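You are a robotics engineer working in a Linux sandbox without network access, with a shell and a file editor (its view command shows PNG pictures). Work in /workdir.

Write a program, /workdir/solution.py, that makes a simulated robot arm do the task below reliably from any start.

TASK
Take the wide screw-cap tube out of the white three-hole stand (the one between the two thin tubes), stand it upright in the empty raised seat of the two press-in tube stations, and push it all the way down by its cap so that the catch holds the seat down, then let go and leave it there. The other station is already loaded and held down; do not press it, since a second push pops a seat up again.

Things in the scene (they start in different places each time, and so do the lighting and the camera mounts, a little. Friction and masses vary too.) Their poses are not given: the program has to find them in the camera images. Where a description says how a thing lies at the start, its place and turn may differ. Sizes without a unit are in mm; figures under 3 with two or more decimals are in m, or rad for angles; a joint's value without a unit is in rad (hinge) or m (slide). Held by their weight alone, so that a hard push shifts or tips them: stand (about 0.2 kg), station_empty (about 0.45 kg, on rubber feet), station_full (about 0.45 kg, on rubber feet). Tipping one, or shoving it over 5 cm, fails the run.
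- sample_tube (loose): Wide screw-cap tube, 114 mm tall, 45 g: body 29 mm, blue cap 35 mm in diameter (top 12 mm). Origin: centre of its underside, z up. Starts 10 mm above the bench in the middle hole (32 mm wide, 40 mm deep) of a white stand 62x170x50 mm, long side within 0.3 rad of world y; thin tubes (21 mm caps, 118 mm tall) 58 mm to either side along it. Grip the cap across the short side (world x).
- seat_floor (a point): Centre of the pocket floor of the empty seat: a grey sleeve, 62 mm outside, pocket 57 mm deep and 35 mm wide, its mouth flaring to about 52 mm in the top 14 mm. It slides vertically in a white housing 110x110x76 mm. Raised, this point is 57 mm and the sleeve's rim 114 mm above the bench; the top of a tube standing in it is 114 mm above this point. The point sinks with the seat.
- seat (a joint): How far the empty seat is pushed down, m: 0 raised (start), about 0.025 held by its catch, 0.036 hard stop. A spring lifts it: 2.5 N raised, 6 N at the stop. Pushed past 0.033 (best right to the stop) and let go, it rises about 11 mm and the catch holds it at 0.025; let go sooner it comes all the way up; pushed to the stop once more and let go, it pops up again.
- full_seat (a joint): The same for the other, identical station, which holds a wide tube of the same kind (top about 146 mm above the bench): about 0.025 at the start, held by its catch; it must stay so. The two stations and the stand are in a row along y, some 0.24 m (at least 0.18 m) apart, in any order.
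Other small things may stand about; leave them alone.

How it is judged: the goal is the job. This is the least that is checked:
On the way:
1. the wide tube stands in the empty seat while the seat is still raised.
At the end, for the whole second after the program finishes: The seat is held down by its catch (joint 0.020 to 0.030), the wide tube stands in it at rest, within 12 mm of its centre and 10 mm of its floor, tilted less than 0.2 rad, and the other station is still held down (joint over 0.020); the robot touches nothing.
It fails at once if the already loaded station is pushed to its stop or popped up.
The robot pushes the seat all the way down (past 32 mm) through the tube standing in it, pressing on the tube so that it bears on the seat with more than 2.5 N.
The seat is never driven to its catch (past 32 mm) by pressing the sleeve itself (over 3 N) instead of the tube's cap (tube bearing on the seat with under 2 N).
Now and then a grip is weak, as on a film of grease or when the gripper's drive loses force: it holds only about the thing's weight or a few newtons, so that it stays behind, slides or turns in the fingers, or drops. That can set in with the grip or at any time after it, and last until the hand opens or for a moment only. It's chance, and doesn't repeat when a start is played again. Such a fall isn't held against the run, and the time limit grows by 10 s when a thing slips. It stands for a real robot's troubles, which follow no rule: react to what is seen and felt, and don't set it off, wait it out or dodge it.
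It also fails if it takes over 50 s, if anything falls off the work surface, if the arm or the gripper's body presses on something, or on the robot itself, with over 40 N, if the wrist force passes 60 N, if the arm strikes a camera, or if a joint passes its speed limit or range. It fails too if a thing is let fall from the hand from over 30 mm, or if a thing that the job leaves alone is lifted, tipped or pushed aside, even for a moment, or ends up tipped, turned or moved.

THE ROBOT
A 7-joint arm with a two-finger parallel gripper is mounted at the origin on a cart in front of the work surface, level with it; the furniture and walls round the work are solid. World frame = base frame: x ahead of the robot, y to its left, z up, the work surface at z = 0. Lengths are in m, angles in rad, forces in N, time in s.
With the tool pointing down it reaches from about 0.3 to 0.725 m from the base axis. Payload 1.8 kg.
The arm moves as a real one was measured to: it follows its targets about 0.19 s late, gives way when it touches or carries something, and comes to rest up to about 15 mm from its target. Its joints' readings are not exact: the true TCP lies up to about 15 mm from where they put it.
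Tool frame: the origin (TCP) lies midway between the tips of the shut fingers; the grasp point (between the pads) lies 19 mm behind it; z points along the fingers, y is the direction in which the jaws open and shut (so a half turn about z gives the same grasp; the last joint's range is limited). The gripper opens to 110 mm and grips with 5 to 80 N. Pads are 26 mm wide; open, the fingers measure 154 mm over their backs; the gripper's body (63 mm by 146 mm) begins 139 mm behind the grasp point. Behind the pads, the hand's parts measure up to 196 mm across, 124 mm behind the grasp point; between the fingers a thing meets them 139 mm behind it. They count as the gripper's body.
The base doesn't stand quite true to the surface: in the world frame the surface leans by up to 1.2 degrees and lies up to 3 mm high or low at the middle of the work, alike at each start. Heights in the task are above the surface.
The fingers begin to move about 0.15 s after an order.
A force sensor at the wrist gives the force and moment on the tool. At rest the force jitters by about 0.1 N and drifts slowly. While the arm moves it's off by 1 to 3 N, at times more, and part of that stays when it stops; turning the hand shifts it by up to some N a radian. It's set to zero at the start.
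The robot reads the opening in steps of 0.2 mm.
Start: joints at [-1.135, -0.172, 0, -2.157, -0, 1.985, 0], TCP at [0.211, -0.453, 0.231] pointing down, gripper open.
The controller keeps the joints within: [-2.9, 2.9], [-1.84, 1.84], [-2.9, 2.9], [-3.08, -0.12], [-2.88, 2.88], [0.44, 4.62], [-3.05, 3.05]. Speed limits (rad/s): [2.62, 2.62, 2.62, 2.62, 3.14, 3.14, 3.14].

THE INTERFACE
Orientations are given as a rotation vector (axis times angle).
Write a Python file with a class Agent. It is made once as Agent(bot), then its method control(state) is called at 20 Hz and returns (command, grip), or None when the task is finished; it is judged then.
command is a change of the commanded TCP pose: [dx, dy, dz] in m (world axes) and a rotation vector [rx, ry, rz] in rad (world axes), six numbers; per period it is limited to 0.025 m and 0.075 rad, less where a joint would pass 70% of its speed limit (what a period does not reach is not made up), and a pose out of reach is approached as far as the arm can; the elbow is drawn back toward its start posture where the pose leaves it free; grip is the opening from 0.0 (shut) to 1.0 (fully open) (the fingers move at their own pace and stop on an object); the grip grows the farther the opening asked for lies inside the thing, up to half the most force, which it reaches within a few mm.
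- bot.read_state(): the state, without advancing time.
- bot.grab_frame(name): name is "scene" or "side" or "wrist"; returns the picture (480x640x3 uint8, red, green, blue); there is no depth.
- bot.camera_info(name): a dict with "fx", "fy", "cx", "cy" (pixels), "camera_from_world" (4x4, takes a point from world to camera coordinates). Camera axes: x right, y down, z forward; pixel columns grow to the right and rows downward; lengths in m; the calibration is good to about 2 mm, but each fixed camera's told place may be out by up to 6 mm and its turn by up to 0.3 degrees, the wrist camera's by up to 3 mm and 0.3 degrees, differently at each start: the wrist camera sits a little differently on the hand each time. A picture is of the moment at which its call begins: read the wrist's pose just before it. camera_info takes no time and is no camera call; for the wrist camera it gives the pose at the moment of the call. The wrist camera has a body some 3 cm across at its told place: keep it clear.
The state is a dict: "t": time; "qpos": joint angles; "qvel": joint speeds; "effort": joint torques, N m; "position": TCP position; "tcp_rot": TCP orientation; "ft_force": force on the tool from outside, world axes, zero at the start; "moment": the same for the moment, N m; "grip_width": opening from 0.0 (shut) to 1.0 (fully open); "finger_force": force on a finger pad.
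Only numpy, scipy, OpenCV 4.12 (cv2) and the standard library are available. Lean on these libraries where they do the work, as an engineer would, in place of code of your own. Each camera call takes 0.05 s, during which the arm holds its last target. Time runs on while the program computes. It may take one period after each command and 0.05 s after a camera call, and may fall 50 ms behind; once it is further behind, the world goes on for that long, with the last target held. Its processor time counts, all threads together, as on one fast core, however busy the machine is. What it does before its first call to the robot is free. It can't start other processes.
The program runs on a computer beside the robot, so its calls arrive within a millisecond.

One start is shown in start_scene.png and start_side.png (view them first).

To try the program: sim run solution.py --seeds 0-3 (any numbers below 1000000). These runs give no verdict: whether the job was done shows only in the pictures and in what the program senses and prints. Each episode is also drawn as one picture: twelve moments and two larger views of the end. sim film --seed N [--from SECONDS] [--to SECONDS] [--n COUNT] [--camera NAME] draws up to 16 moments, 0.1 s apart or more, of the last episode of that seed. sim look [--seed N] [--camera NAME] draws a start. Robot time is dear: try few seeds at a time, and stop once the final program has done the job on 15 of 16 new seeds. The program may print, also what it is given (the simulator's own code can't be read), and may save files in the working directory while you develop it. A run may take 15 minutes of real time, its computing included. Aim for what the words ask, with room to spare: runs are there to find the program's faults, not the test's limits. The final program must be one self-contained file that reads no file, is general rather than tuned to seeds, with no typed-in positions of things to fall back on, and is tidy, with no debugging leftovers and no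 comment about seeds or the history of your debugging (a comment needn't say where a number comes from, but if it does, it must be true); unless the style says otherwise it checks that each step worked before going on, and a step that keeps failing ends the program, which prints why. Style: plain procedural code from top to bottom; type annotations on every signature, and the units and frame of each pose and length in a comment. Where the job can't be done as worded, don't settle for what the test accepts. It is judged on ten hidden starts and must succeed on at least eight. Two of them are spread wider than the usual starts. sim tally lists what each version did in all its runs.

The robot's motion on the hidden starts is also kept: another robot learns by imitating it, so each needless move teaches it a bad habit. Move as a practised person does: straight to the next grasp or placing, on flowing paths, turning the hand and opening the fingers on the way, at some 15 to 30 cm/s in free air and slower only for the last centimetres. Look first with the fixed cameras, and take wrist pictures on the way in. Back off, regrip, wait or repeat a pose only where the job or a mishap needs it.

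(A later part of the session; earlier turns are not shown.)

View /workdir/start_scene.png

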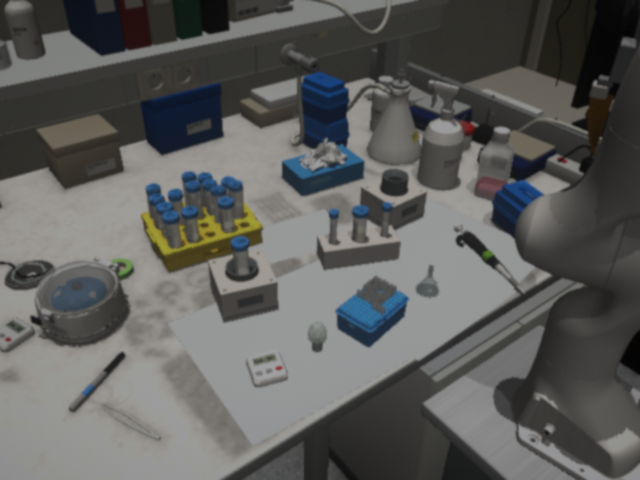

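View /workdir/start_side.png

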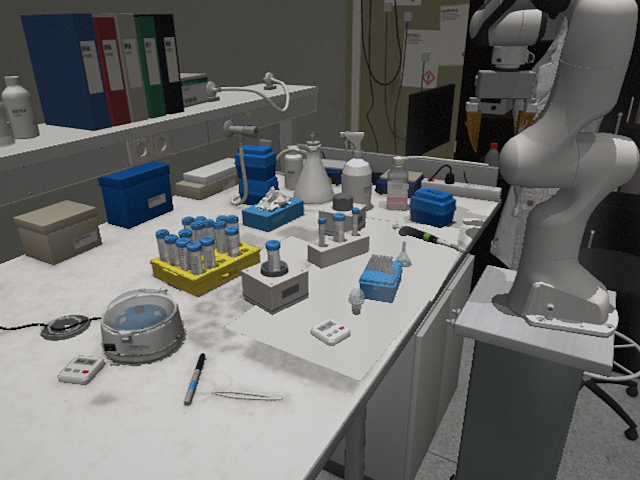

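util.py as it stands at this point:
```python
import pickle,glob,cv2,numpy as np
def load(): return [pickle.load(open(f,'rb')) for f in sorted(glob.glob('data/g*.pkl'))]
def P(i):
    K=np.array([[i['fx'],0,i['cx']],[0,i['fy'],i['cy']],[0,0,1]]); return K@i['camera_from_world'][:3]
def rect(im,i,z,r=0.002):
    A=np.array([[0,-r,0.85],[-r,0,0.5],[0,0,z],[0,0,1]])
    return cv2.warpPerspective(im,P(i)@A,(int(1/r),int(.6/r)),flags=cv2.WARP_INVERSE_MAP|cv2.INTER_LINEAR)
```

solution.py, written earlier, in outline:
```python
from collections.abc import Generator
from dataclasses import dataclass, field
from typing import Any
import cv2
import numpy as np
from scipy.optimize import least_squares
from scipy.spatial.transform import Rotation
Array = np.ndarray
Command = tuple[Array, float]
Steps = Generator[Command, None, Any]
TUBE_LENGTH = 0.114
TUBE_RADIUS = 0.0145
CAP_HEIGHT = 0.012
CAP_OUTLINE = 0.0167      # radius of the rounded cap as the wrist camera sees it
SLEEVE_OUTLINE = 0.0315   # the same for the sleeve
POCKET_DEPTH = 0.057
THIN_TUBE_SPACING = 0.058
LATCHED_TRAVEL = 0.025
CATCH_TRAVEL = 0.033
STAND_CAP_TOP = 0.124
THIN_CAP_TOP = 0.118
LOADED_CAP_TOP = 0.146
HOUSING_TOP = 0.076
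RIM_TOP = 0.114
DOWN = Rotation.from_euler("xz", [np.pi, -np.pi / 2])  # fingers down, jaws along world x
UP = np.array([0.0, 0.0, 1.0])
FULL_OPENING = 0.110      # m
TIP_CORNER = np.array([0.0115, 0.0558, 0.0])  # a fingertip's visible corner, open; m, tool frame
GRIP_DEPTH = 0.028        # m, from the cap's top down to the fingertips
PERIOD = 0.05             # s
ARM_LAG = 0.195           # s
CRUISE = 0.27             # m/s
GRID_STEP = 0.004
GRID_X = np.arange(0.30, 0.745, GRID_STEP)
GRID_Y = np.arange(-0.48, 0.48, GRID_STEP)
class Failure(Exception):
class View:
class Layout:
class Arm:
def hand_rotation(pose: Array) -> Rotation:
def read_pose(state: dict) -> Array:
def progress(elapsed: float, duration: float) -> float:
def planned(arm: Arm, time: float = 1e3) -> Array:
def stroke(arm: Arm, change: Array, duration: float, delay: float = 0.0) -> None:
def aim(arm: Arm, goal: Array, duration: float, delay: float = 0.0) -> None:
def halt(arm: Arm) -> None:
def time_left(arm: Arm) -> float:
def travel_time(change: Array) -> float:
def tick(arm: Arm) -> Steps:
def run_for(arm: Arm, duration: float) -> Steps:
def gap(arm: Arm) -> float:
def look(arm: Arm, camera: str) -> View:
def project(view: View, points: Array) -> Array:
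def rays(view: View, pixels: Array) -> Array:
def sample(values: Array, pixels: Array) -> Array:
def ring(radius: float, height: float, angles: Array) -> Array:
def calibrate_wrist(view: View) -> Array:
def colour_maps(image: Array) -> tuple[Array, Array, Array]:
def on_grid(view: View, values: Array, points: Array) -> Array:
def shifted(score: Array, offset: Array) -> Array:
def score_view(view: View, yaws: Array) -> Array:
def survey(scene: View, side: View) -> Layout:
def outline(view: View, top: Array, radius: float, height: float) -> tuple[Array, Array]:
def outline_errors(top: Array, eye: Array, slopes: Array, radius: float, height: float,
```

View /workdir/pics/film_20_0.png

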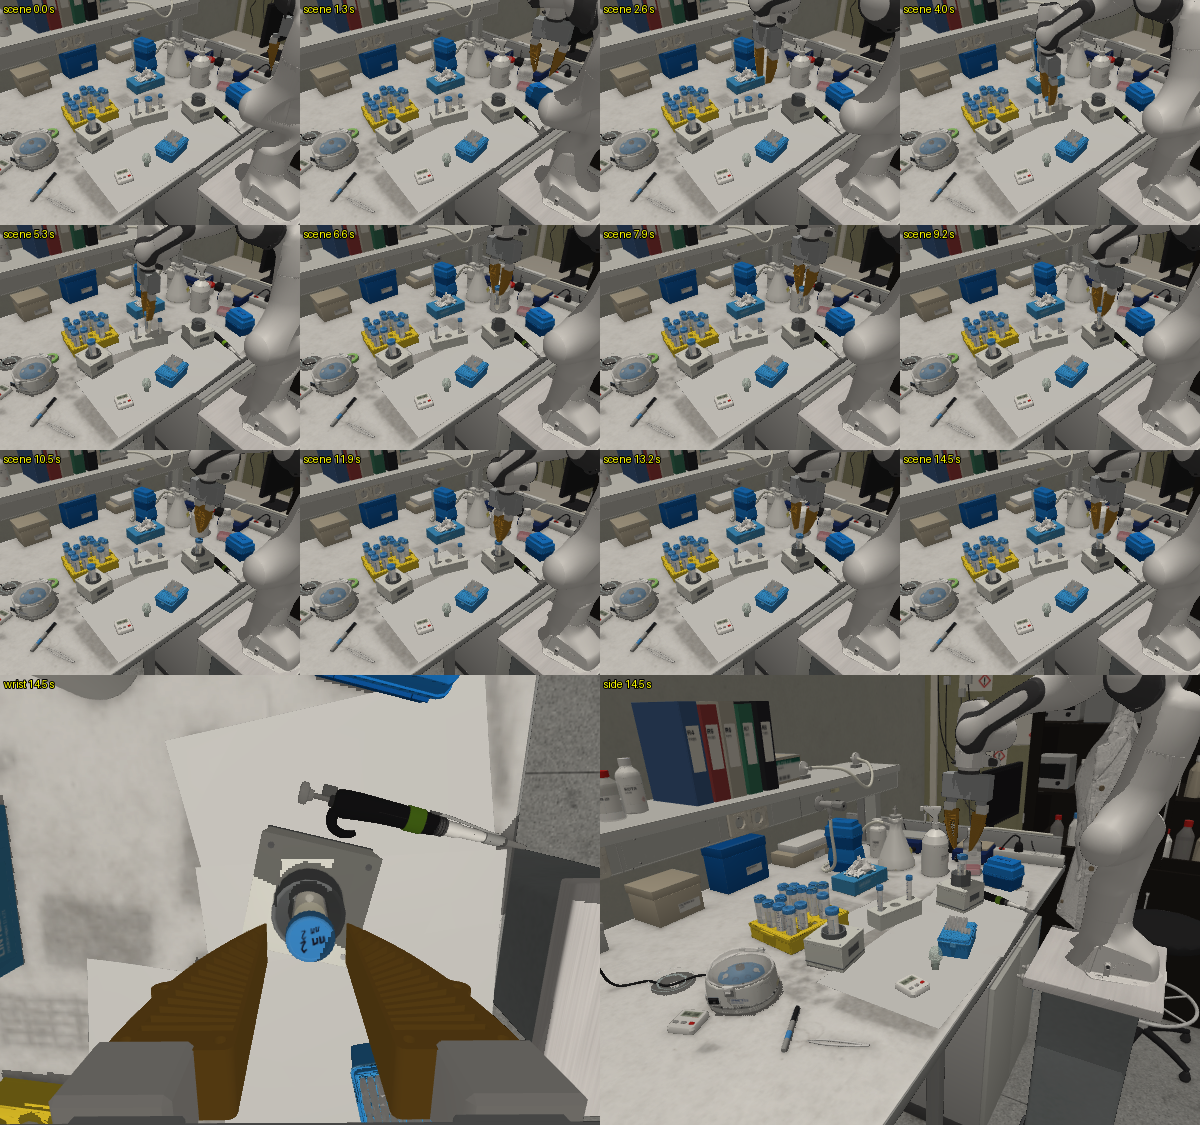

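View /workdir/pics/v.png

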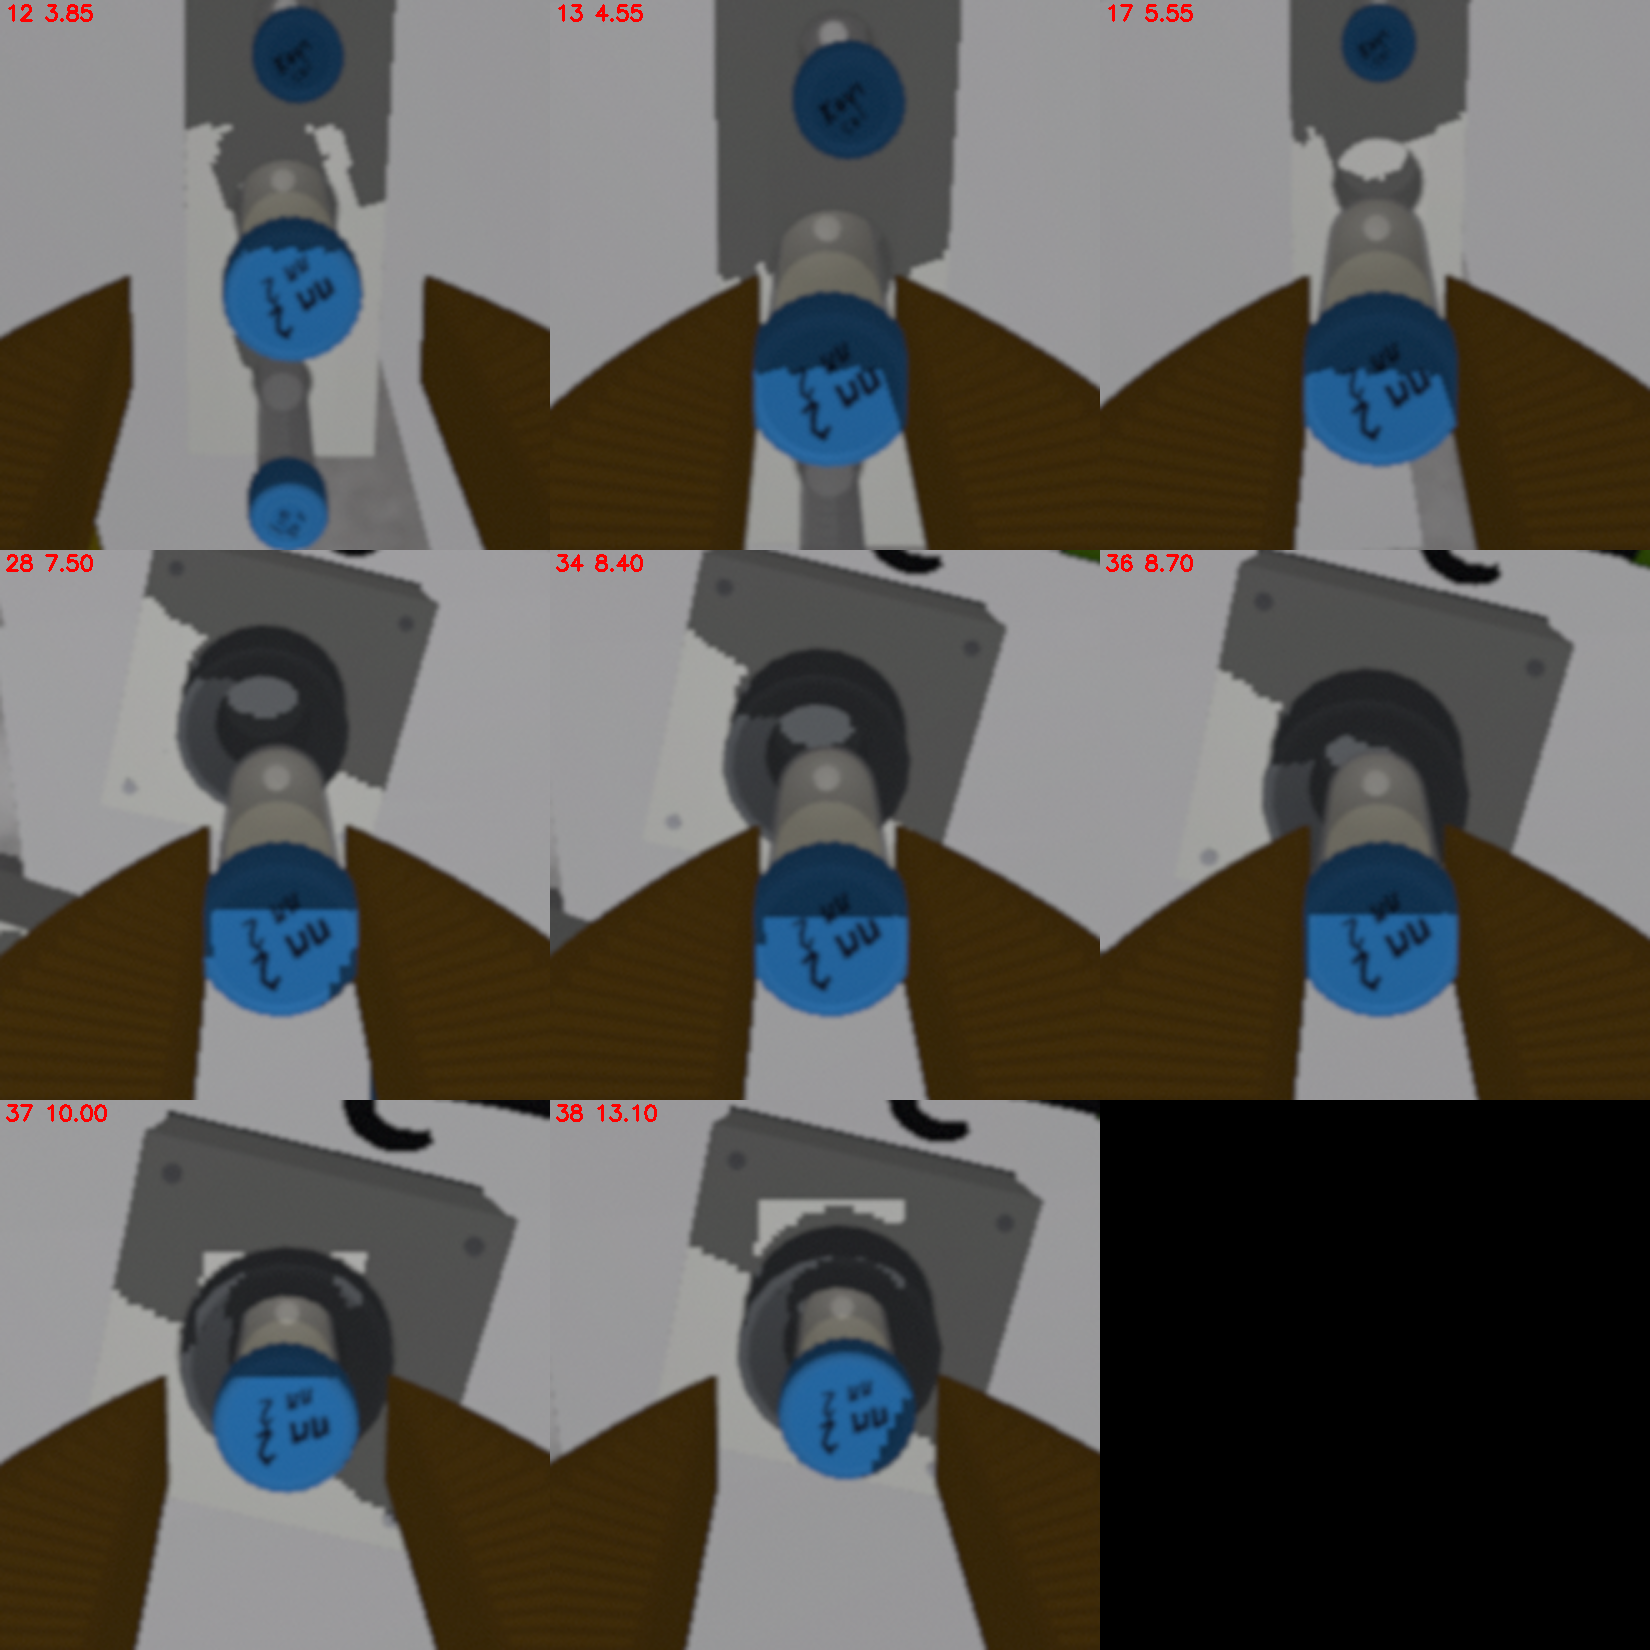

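```bash
cd /workdir; cat > idf.py <<'E'
from util import *
from scipy.spatial.transform import Rotation as R
from scipy.optimize import least_squares
import solution as S
np.set_printoptions(suppress=True,linewidth=200,precision=4)
DH=[(0,.333,0),(0,0,-1),(0,.316,1),(.0825,0,1),(-.0825,.384,-1),(0,0,1),(.088,0,1)]
def fk(q):
    T=np.eye(4);o=[];z=[]
    for (a,d,al),t in zip(DH,q):
        ca,sa=np.cos(al*np.pi/2),np.sin(al*np.pi/2);c,s=np.cos(t),np.sin(t)
        T=T@np.array([[c,-s,0,a],[s*ca,c*ca,-sa,-d*sa],[s*sa,c*sa,ca,d*ca],[0,0,0,1]]);o.append(T[:3,3]);z.append(T[:3,2])
    return T,np.array(o),np.array(z)
def jac(st):
    T,o,z=fk(st['qpos']);return np.vstack([np.cross(z,st['position']-o).T,z.T])
runs=[]
for f in sorted(glob.glob('data/p*.pkl')):
    log=pickle.load(open(f,'rb'))[0]
    runs.append(([l[0] for l in log],np.array([np.r_[l[1],(R.from_rotvec(l[2])*S.DOWN.inv()).as_euler('ZXY')] for l in log])))
L=pickle.load(open('runs/9754463559.pkl','rb'))[0];L=[l for l in L if l[0]['t']<8.6];runs.append(([l[0] for l in L],np.array([l[2] for l in L])))
for st in runs[1][0][::60]:
    T,o,z=fk(st['qpos']);print(np.linalg.inv(T)@np.r_[st['position'],1],st['qpos'])
X=[]
for sts,c in runs:
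    t=np.array([s['t'] for s in sts]);q=np.array([s['qpos'] for s in sts]);J=np.array([jac(s) for s in sts]);m=np.array([S.read_pose(s) for s in sts])
    tc=np.r_[t[1:]-.05,t[-1]];tt=np.c_[tc,tc+.0499].ravel();cc=np.stack([np.vstack([m[:1],c[:-1]]),c],1).reshape(-1,6)
    # commanded joints, by pseudo-inverse
    cm=np.vstack([m[:1],c[:-1]])
    e=np.c_[cm[:,:3]-m[:,:3],[(S.hand_rotation(a)*S.hand_rotation(b).inv()).as_rotvec() for a,b in zip(cm,m)]]
    dq=np.einsum('nij,nj->ni',np.linalg.pinv(J),e);X.append((t,q,dq,np.array([s['qvel'] for s in sts]),e,J))
for t,q,dq,v,e,J in X[::3]:
  for i in range(0,len(t),4): print('%.2f'%t[i],np.round(dq[i]*1e3),np.round(v[i]*1e3))
pickle.dump(X,open('data/X.pk','wb'))
E
python3 idf.py
```

```text
[ 0.     -0.      0.3483  1.    ] [-1.135  -0.1715 -0.     -2.1585  0.      1.9852 -0.    ]
[-0.      0.      0.3483  1.    ] [ 0.0537  0.4919  0.5549 -1.3793 -0.2631  1.7956  2.1937]
[-0.      0.      0.3483  1.    ] [ 0.3509  0.4753  0.157  -1.5059 -0.0919  1.9612  2.1061]
[-0.      0.      0.3483  1.    ] [ 0.2013 -0.2014 -0.1    -2.1114 -0.0252  1.8814  1.6944]
0.00 [0. 0. 0. 0. 0. 0. 0.] [-0.  0. -0.  1.  0. -1. -1.]
0.30 [ 17. -32.  22. -33.   5.   2.  30.] [ 21.  -0.  53. -23.  -2.  -0.  -1.]
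0.55 [ 37. -81.  45. -77.  19.   6.  66.] [ 149. -117.  184. -146.   16.    2.  233.]
0.80 [ 42. -83.  50. -75.  30.   4.  68.] [ 280. -242.  277. -219.   77.   -0.  378.]
1.00 [ 59. -72.  73. -61.  41.  -0.  99.] [ 346. -200.  366. -171.  152.    2.  491.]
1.25 [ 61. -24.  81. -12.  43.  -4. 109.] [340. -52. 315. -22. 110.   1. 460.]
1.50 [44. 42. 71. 53. 24. -3. 94.] [438.  85. 403. 136.  29.   2. 649.]
1.70 [ 43. 114.  94. 117.  -1.  -3. 132.] [362. 338. 367. 380.   1.  -1. 643.]
1.95 [ 33. 152.  78. 152. -60. -14. 132.] [ 336.  515.  211.  496. -239.   -2.  553.]
2.20 [ 40. 145.  42. 157. -73. -48. 104.] [ 424.  589.   47.  576. -276.  -11.  474.]
2.40 [ 41. 114.  18. 138. -61. -58.  74.] [ 356.  501.   -1.  558. -239. -133.  330.]
2.65 [ 17.  47.  -2.  70. -30. -43.  28.] [ 228.  236. -108.  286.  -73.  -91.   98.]
2.90 [  7.  16.  -2.  34. -14. -31.  15.] [ 135.   16. -164.   47.   -0.  -25.    0.]
3.10 [  6.  13.  -0.  29.  -8. -27.  10.] [ 134.    2. -148.   18.   -0.   -5.    0.]
3.35 [  3.   9.   1.  26.   1. -26.   5.] [ 112.   -3. -114.    5.    0.    1.    1.]
3.60 [  1.   7.   2.  24.  10. -26.  -1.] [ 115.   -0. -125.    9.   -0.    0.    0.]
3.80 [-1.  9.  2.  4. 13. -3. -3.] [ 111.    0. -119.    0.   11.   -3.   -0.]
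4.05 [ -3.  20.   0. -61.   8.  88.  -0.] [  88.   62.  -97. -119.    1.  104.   -1.]
4.25 [ -2.  20.  -0. -52.   5.  86.   2.] [ 103.  162. -127. -265.    0.  386.    0.]
4.50 [ -2.  -8.   3. -12.   9.  28.  -2.] [ 81.  64. -90. -62.  -0. 111.   1.]
4.75 [ -4. -12.   4.  -9.  15.  20.  -6.] [ 63.  -1. -64.  -1.   9.  10.   1.]
4.95 [ -5. -13.   4.  -9.  16.  19.  -9.] [ 76.   1. -83.   1.  22.   5.   0.]
5.20 [ -5. -14.   4.  -9.  16.  18. -13.] [ 61.   1. -69.   0.  20.   4.  -0.]
5.55 [ -6. -19.   5.  -4.  18.   8. -18.] [ 34.  -0. -36.  -0.   9.   2.  -2.]
5.75 [ -6. -17.   5.  -4.  18.   6. -18.] [ 47. -33. -58.   4.  22.   0. -16.]
5.95 [ -5. -12.   5.  -4.  17.   6. -17.] [ 59. -11. -65.  -0.  20.  -2. -14.]
6.15 [ -6. -12.   5.  -4.  17.   7. -17.] [ 55.  -0. -60.  -0.  19.   2. -12.]
6.35 [ -6. -13.   5.  -4.  17.   7. -17.] [ 51.   0. -55.   1.  16.   0. -11.]
6.55 [ -2.  -5.   6.   8.  16.   3. -13.] [ 47.   0. -51.   1.  15.  -2.  -8.]
6.75 [ -2.   3.   5.  17.  15.  -0. -11.] [ 69.  -1. -39.  34.  12.  -0.  -1.]
6.95 [ -4.   3.   4.  12.  16.  -0. -13.] [ 49.  -0. -43.   7.  11.  -0.  -1.]
7.15 [ -4.   3.   4.  12.  16.  -0. -14.] [ 34.   0. -42.  -1.   9.  -0.   2.]
7.35 [ -4.   2.   4.  12.  17.  -0. -16.] [ 33.  -0. -37.  -0.  11.  -0.   1.]
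7.55 [ -5.   0.   5.  14.  17.  -3. -17.] [ 33.  -0. -35.   0.  11.   2.  -4.]
7.75 [ -7. -30.   5.  41.  22. -67. -23.] [ 26.  -2. -31.  95.  16. -25. -16.]
8.00 [  -8.  -55.    5.   65.   24. -120.  -26.] [   8. -161.  -24.  354.   24. -511.  -36.]
8.25 [ -5.  -9.   3.  34.  20. -53. -21.] [   9. -156.  -19.  219.   20. -313.  -21.]
8.45 [-23. -11.  -9. -10.  23. -14. -48.] [  1.  -5. -65.   0.   6. -31. -77.]
8.70 [-53. -52. -28. -60.  32.   5. -96.] [-114.  -15. -192.  -63.   18.   -1. -313.]
8.95 [ -62.  -61.  -36.  -69.   32.   14. -116.] [-267.  -92. -171. -107.   37.    1. -427.]
9.15 [ -61.  -40.  -38.  -45.   31.   13. -118.] [-341.  -68. -230.  -70.   35.    1. -562.]
9.40 [ -53.   -6.  -32.   -2.   30.    2. -106.] [-294.    0. -181.    1.   31.    4. -496.]
9.65 [-33.  27. -17.  42.  29. -10. -71.] [-231.    9.  -81.   17.   34.    1. -321.]
9.85 [-12.  26.  -2.  40.  24. -14. -33.] [-149.   68.   -4.   85.   16.   -0. -158.]
10.10 [ -4.  15.   3.  29.  22. -15. -18.] [ 0. 20. 13. 20. -1. -0. -0.]
10.35 [ -6.  14.   1.  27.  21. -15. -18.] [-2. -0. 12.  3.  1.  0. -0.]
10.55 [ -7.  13.   0.  26.  20. -15. -17.] [-39.   1.  38.   2.  -1.   1.  -0.]
10.80 [ -6.  13.   1.  26.  18. -15. -16.] [-33.  -0.  34.   1.   0.   0.   2.]
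11.00 [ -5.  16.   1. -10.  17.  24. -15.] [-36.  19.  39.   1.   0.   1.   1.]
11.25 [ -5.  13.   1. -77.  17. 101. -14.] [ -29.   86.   30. -237.   -1.  331.   -1.]
11.50 [ -5.   2.   2. -40.  18.  58. -15.] [ -30.  133.   32. -228.    1.  307.   -0.]
11.70 [ -5. -13.   2. -12.  17.  23. -15.] [-24.  12.  27. -46.  -0.  57.  -0.]
11.95 [ -5. -13.   2. -11.  15.  19. -14.] [-20.  -1.  21.  -2.  -1.   3.   0.]
12.20 [ -4. -13.   2. -11.  14.  18. -13.] [-21.  -2.  24.   0.   1.  -0.   2.]
12.40 [ -4. -13.   2. -11.  13.  18. -12.] [-19.  -1.  20.  -0.   1.  -1.   1.]
0.00 [0. 0. 0. 0. 0. 0. 0.] [-2. -0. -2.  0.  1.  3.  0.]
0.40 [  5. -12.   8. -13.   2.   1.  22.] [-0. -3.  1. -1.  0. -0.  1.]
0.60 [ 26. -69.  42. -70.  11.   5. 111.] [ 51. -35. 125. -79.  -2.   0. 323.]
0.80 [  37. -115.   58. -106.   29.    6.  153.] [ 211. -254.  305. -265.   82.   -1.  736.]
1.00 [  33. -110.   56.  -96.   39.    2.  152.] [ 259. -365.  333. -307.  136.    0.  826.]
1.20 [ 31. -80.  57. -66.  46.  -6. 150.] [ 245. -307.  302. -245.  155.   -0.  802.]
1.40 [ 31. -50.  63. -34.  49. -12. 154.] [ 259. -168.  293. -129.  155.   -0.  813.]
1.60 [ 31. -23.  69.  -5.  48. -16. 158.] [282. -28. 299.   1. 131.  -0. 849.]
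1.80 [ 27.   9.  73.  32.  42. -16. 163.] [285.   1. 295.  23.  94.   2. 865.]
2.00 [ 18.  58.  78.  73.  32. -14. 168.] [279. 123. 284. 186.  21.  -1. 898.]
2.20 [  9.  97.  83. 100.  12.  -8. 175.] [265. 317. 260. 326.  -0.  -1. 905.]
2.40 [  5. 123.  87. 118. -30.   0. 190.] [ 277.  456.  223.  425. -118.   -0.  935.]
2.70 [ 18. 155.  63.  85. -75.  57. 174.] [ 300.  580.  151.  401. -348.   73.  883.]
3.00 [  2.  96.  -8.  32. -55.  61.  37.] [ 122.  531.  -92.  129. -273.  272.  222.]
3.30 [ 10.   3.   2.  13. -23.  21.  24.] [ 112.   97. -150.   37.  -30.   46.    1.]
3.60 [ 10.  21.  -3. -40. -36.  85.  32.] [ 175.   17. -130.  -46.  -46.  120.   55.]
3.90 [  7.  30.  -7. -33. -33.  79.  28.] [ 139.  196. -158. -191.  -90.  336.   48.]
4.10 [  7.  -3.  -3. -12. -20.  38.  23.] [ 140.   98. -154.  -45.   -1.  124.    0.]
4.30 [  5. -11.  -1. -10. -12.  28.  18.] [ 146.   -2. -135.   -1.   -1.   22.   -0.]
4.50 [  2. -11.  -1. -10.  -5.  27.  13.] [ 135.  -10. -132.    1.   -1.   -2.   -0.]
4.75 [ -4. -28.   3.  -9.  14.  12.   0.] [  98.  -11. -100.   -1.   -2.    0.   -1.]
5.00 [-10. -64.   9.  10.  38. -49. -23.] [  71. -128.  -79.   22.   85.  -26.    1.]
5.25 [ -10.  -82.    9.   44.   51. -117.  -45.] [  67. -243.  -74.  212.  123. -436.  -89.]
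5.50 [ -10.  -68.    1.   68.   47. -133.  -52.] [  67. -262.  -79.  414.  109. -694. -100.]
5.75 [ -37.  -78.  -31.  -54.   50.  -30. -142.] [   3. -264. -191.   48.  100. -316. -440.]
6.00 [ -47. -119.  -55. -139.   48.   19. -195.] [-103. -271. -364. -361.   56.   -1. -858.]
6.25 [ -36. -126.  -59. -133.   31.   26. -192.] [-163. -345. -367. -411.   -2.    0. -921.]
6.55 [ -14.  -79.  -35.  -80.    9.   28. -105.] [-129. -279. -249. -266.    0.   -2. -598.]
6.85 [  3. -30.  -1. -34.   2.  38. -19.] [  1. -77.   8. -87.   2.  20. -48.]
7.15 [  2. -22.   0. -22.  -3.  34. -12.] [ -1.   2.   2. -19.  -1.  42.  -4.]
7.45 [  1. -19.   1. -18.  -8.  30.  -9.] [ 1.  1.  3. -0.  1. 17. -1.]
7.75 [ -0. -16.   2. -19. -13.  32.  -7.] [-0. -1.  1.  0. -3. 10. -0.]
8.05 [ -1.  -2.   2. -50. -14.  72.  -5.] [   1.   -2.    1. -119.  -12.  135.   -0.]
8.35 [ -2.  16.   2. -47. -13.  83.  -1.] [  -0.   91.    1. -187.  -10.  255.   -1.]
```

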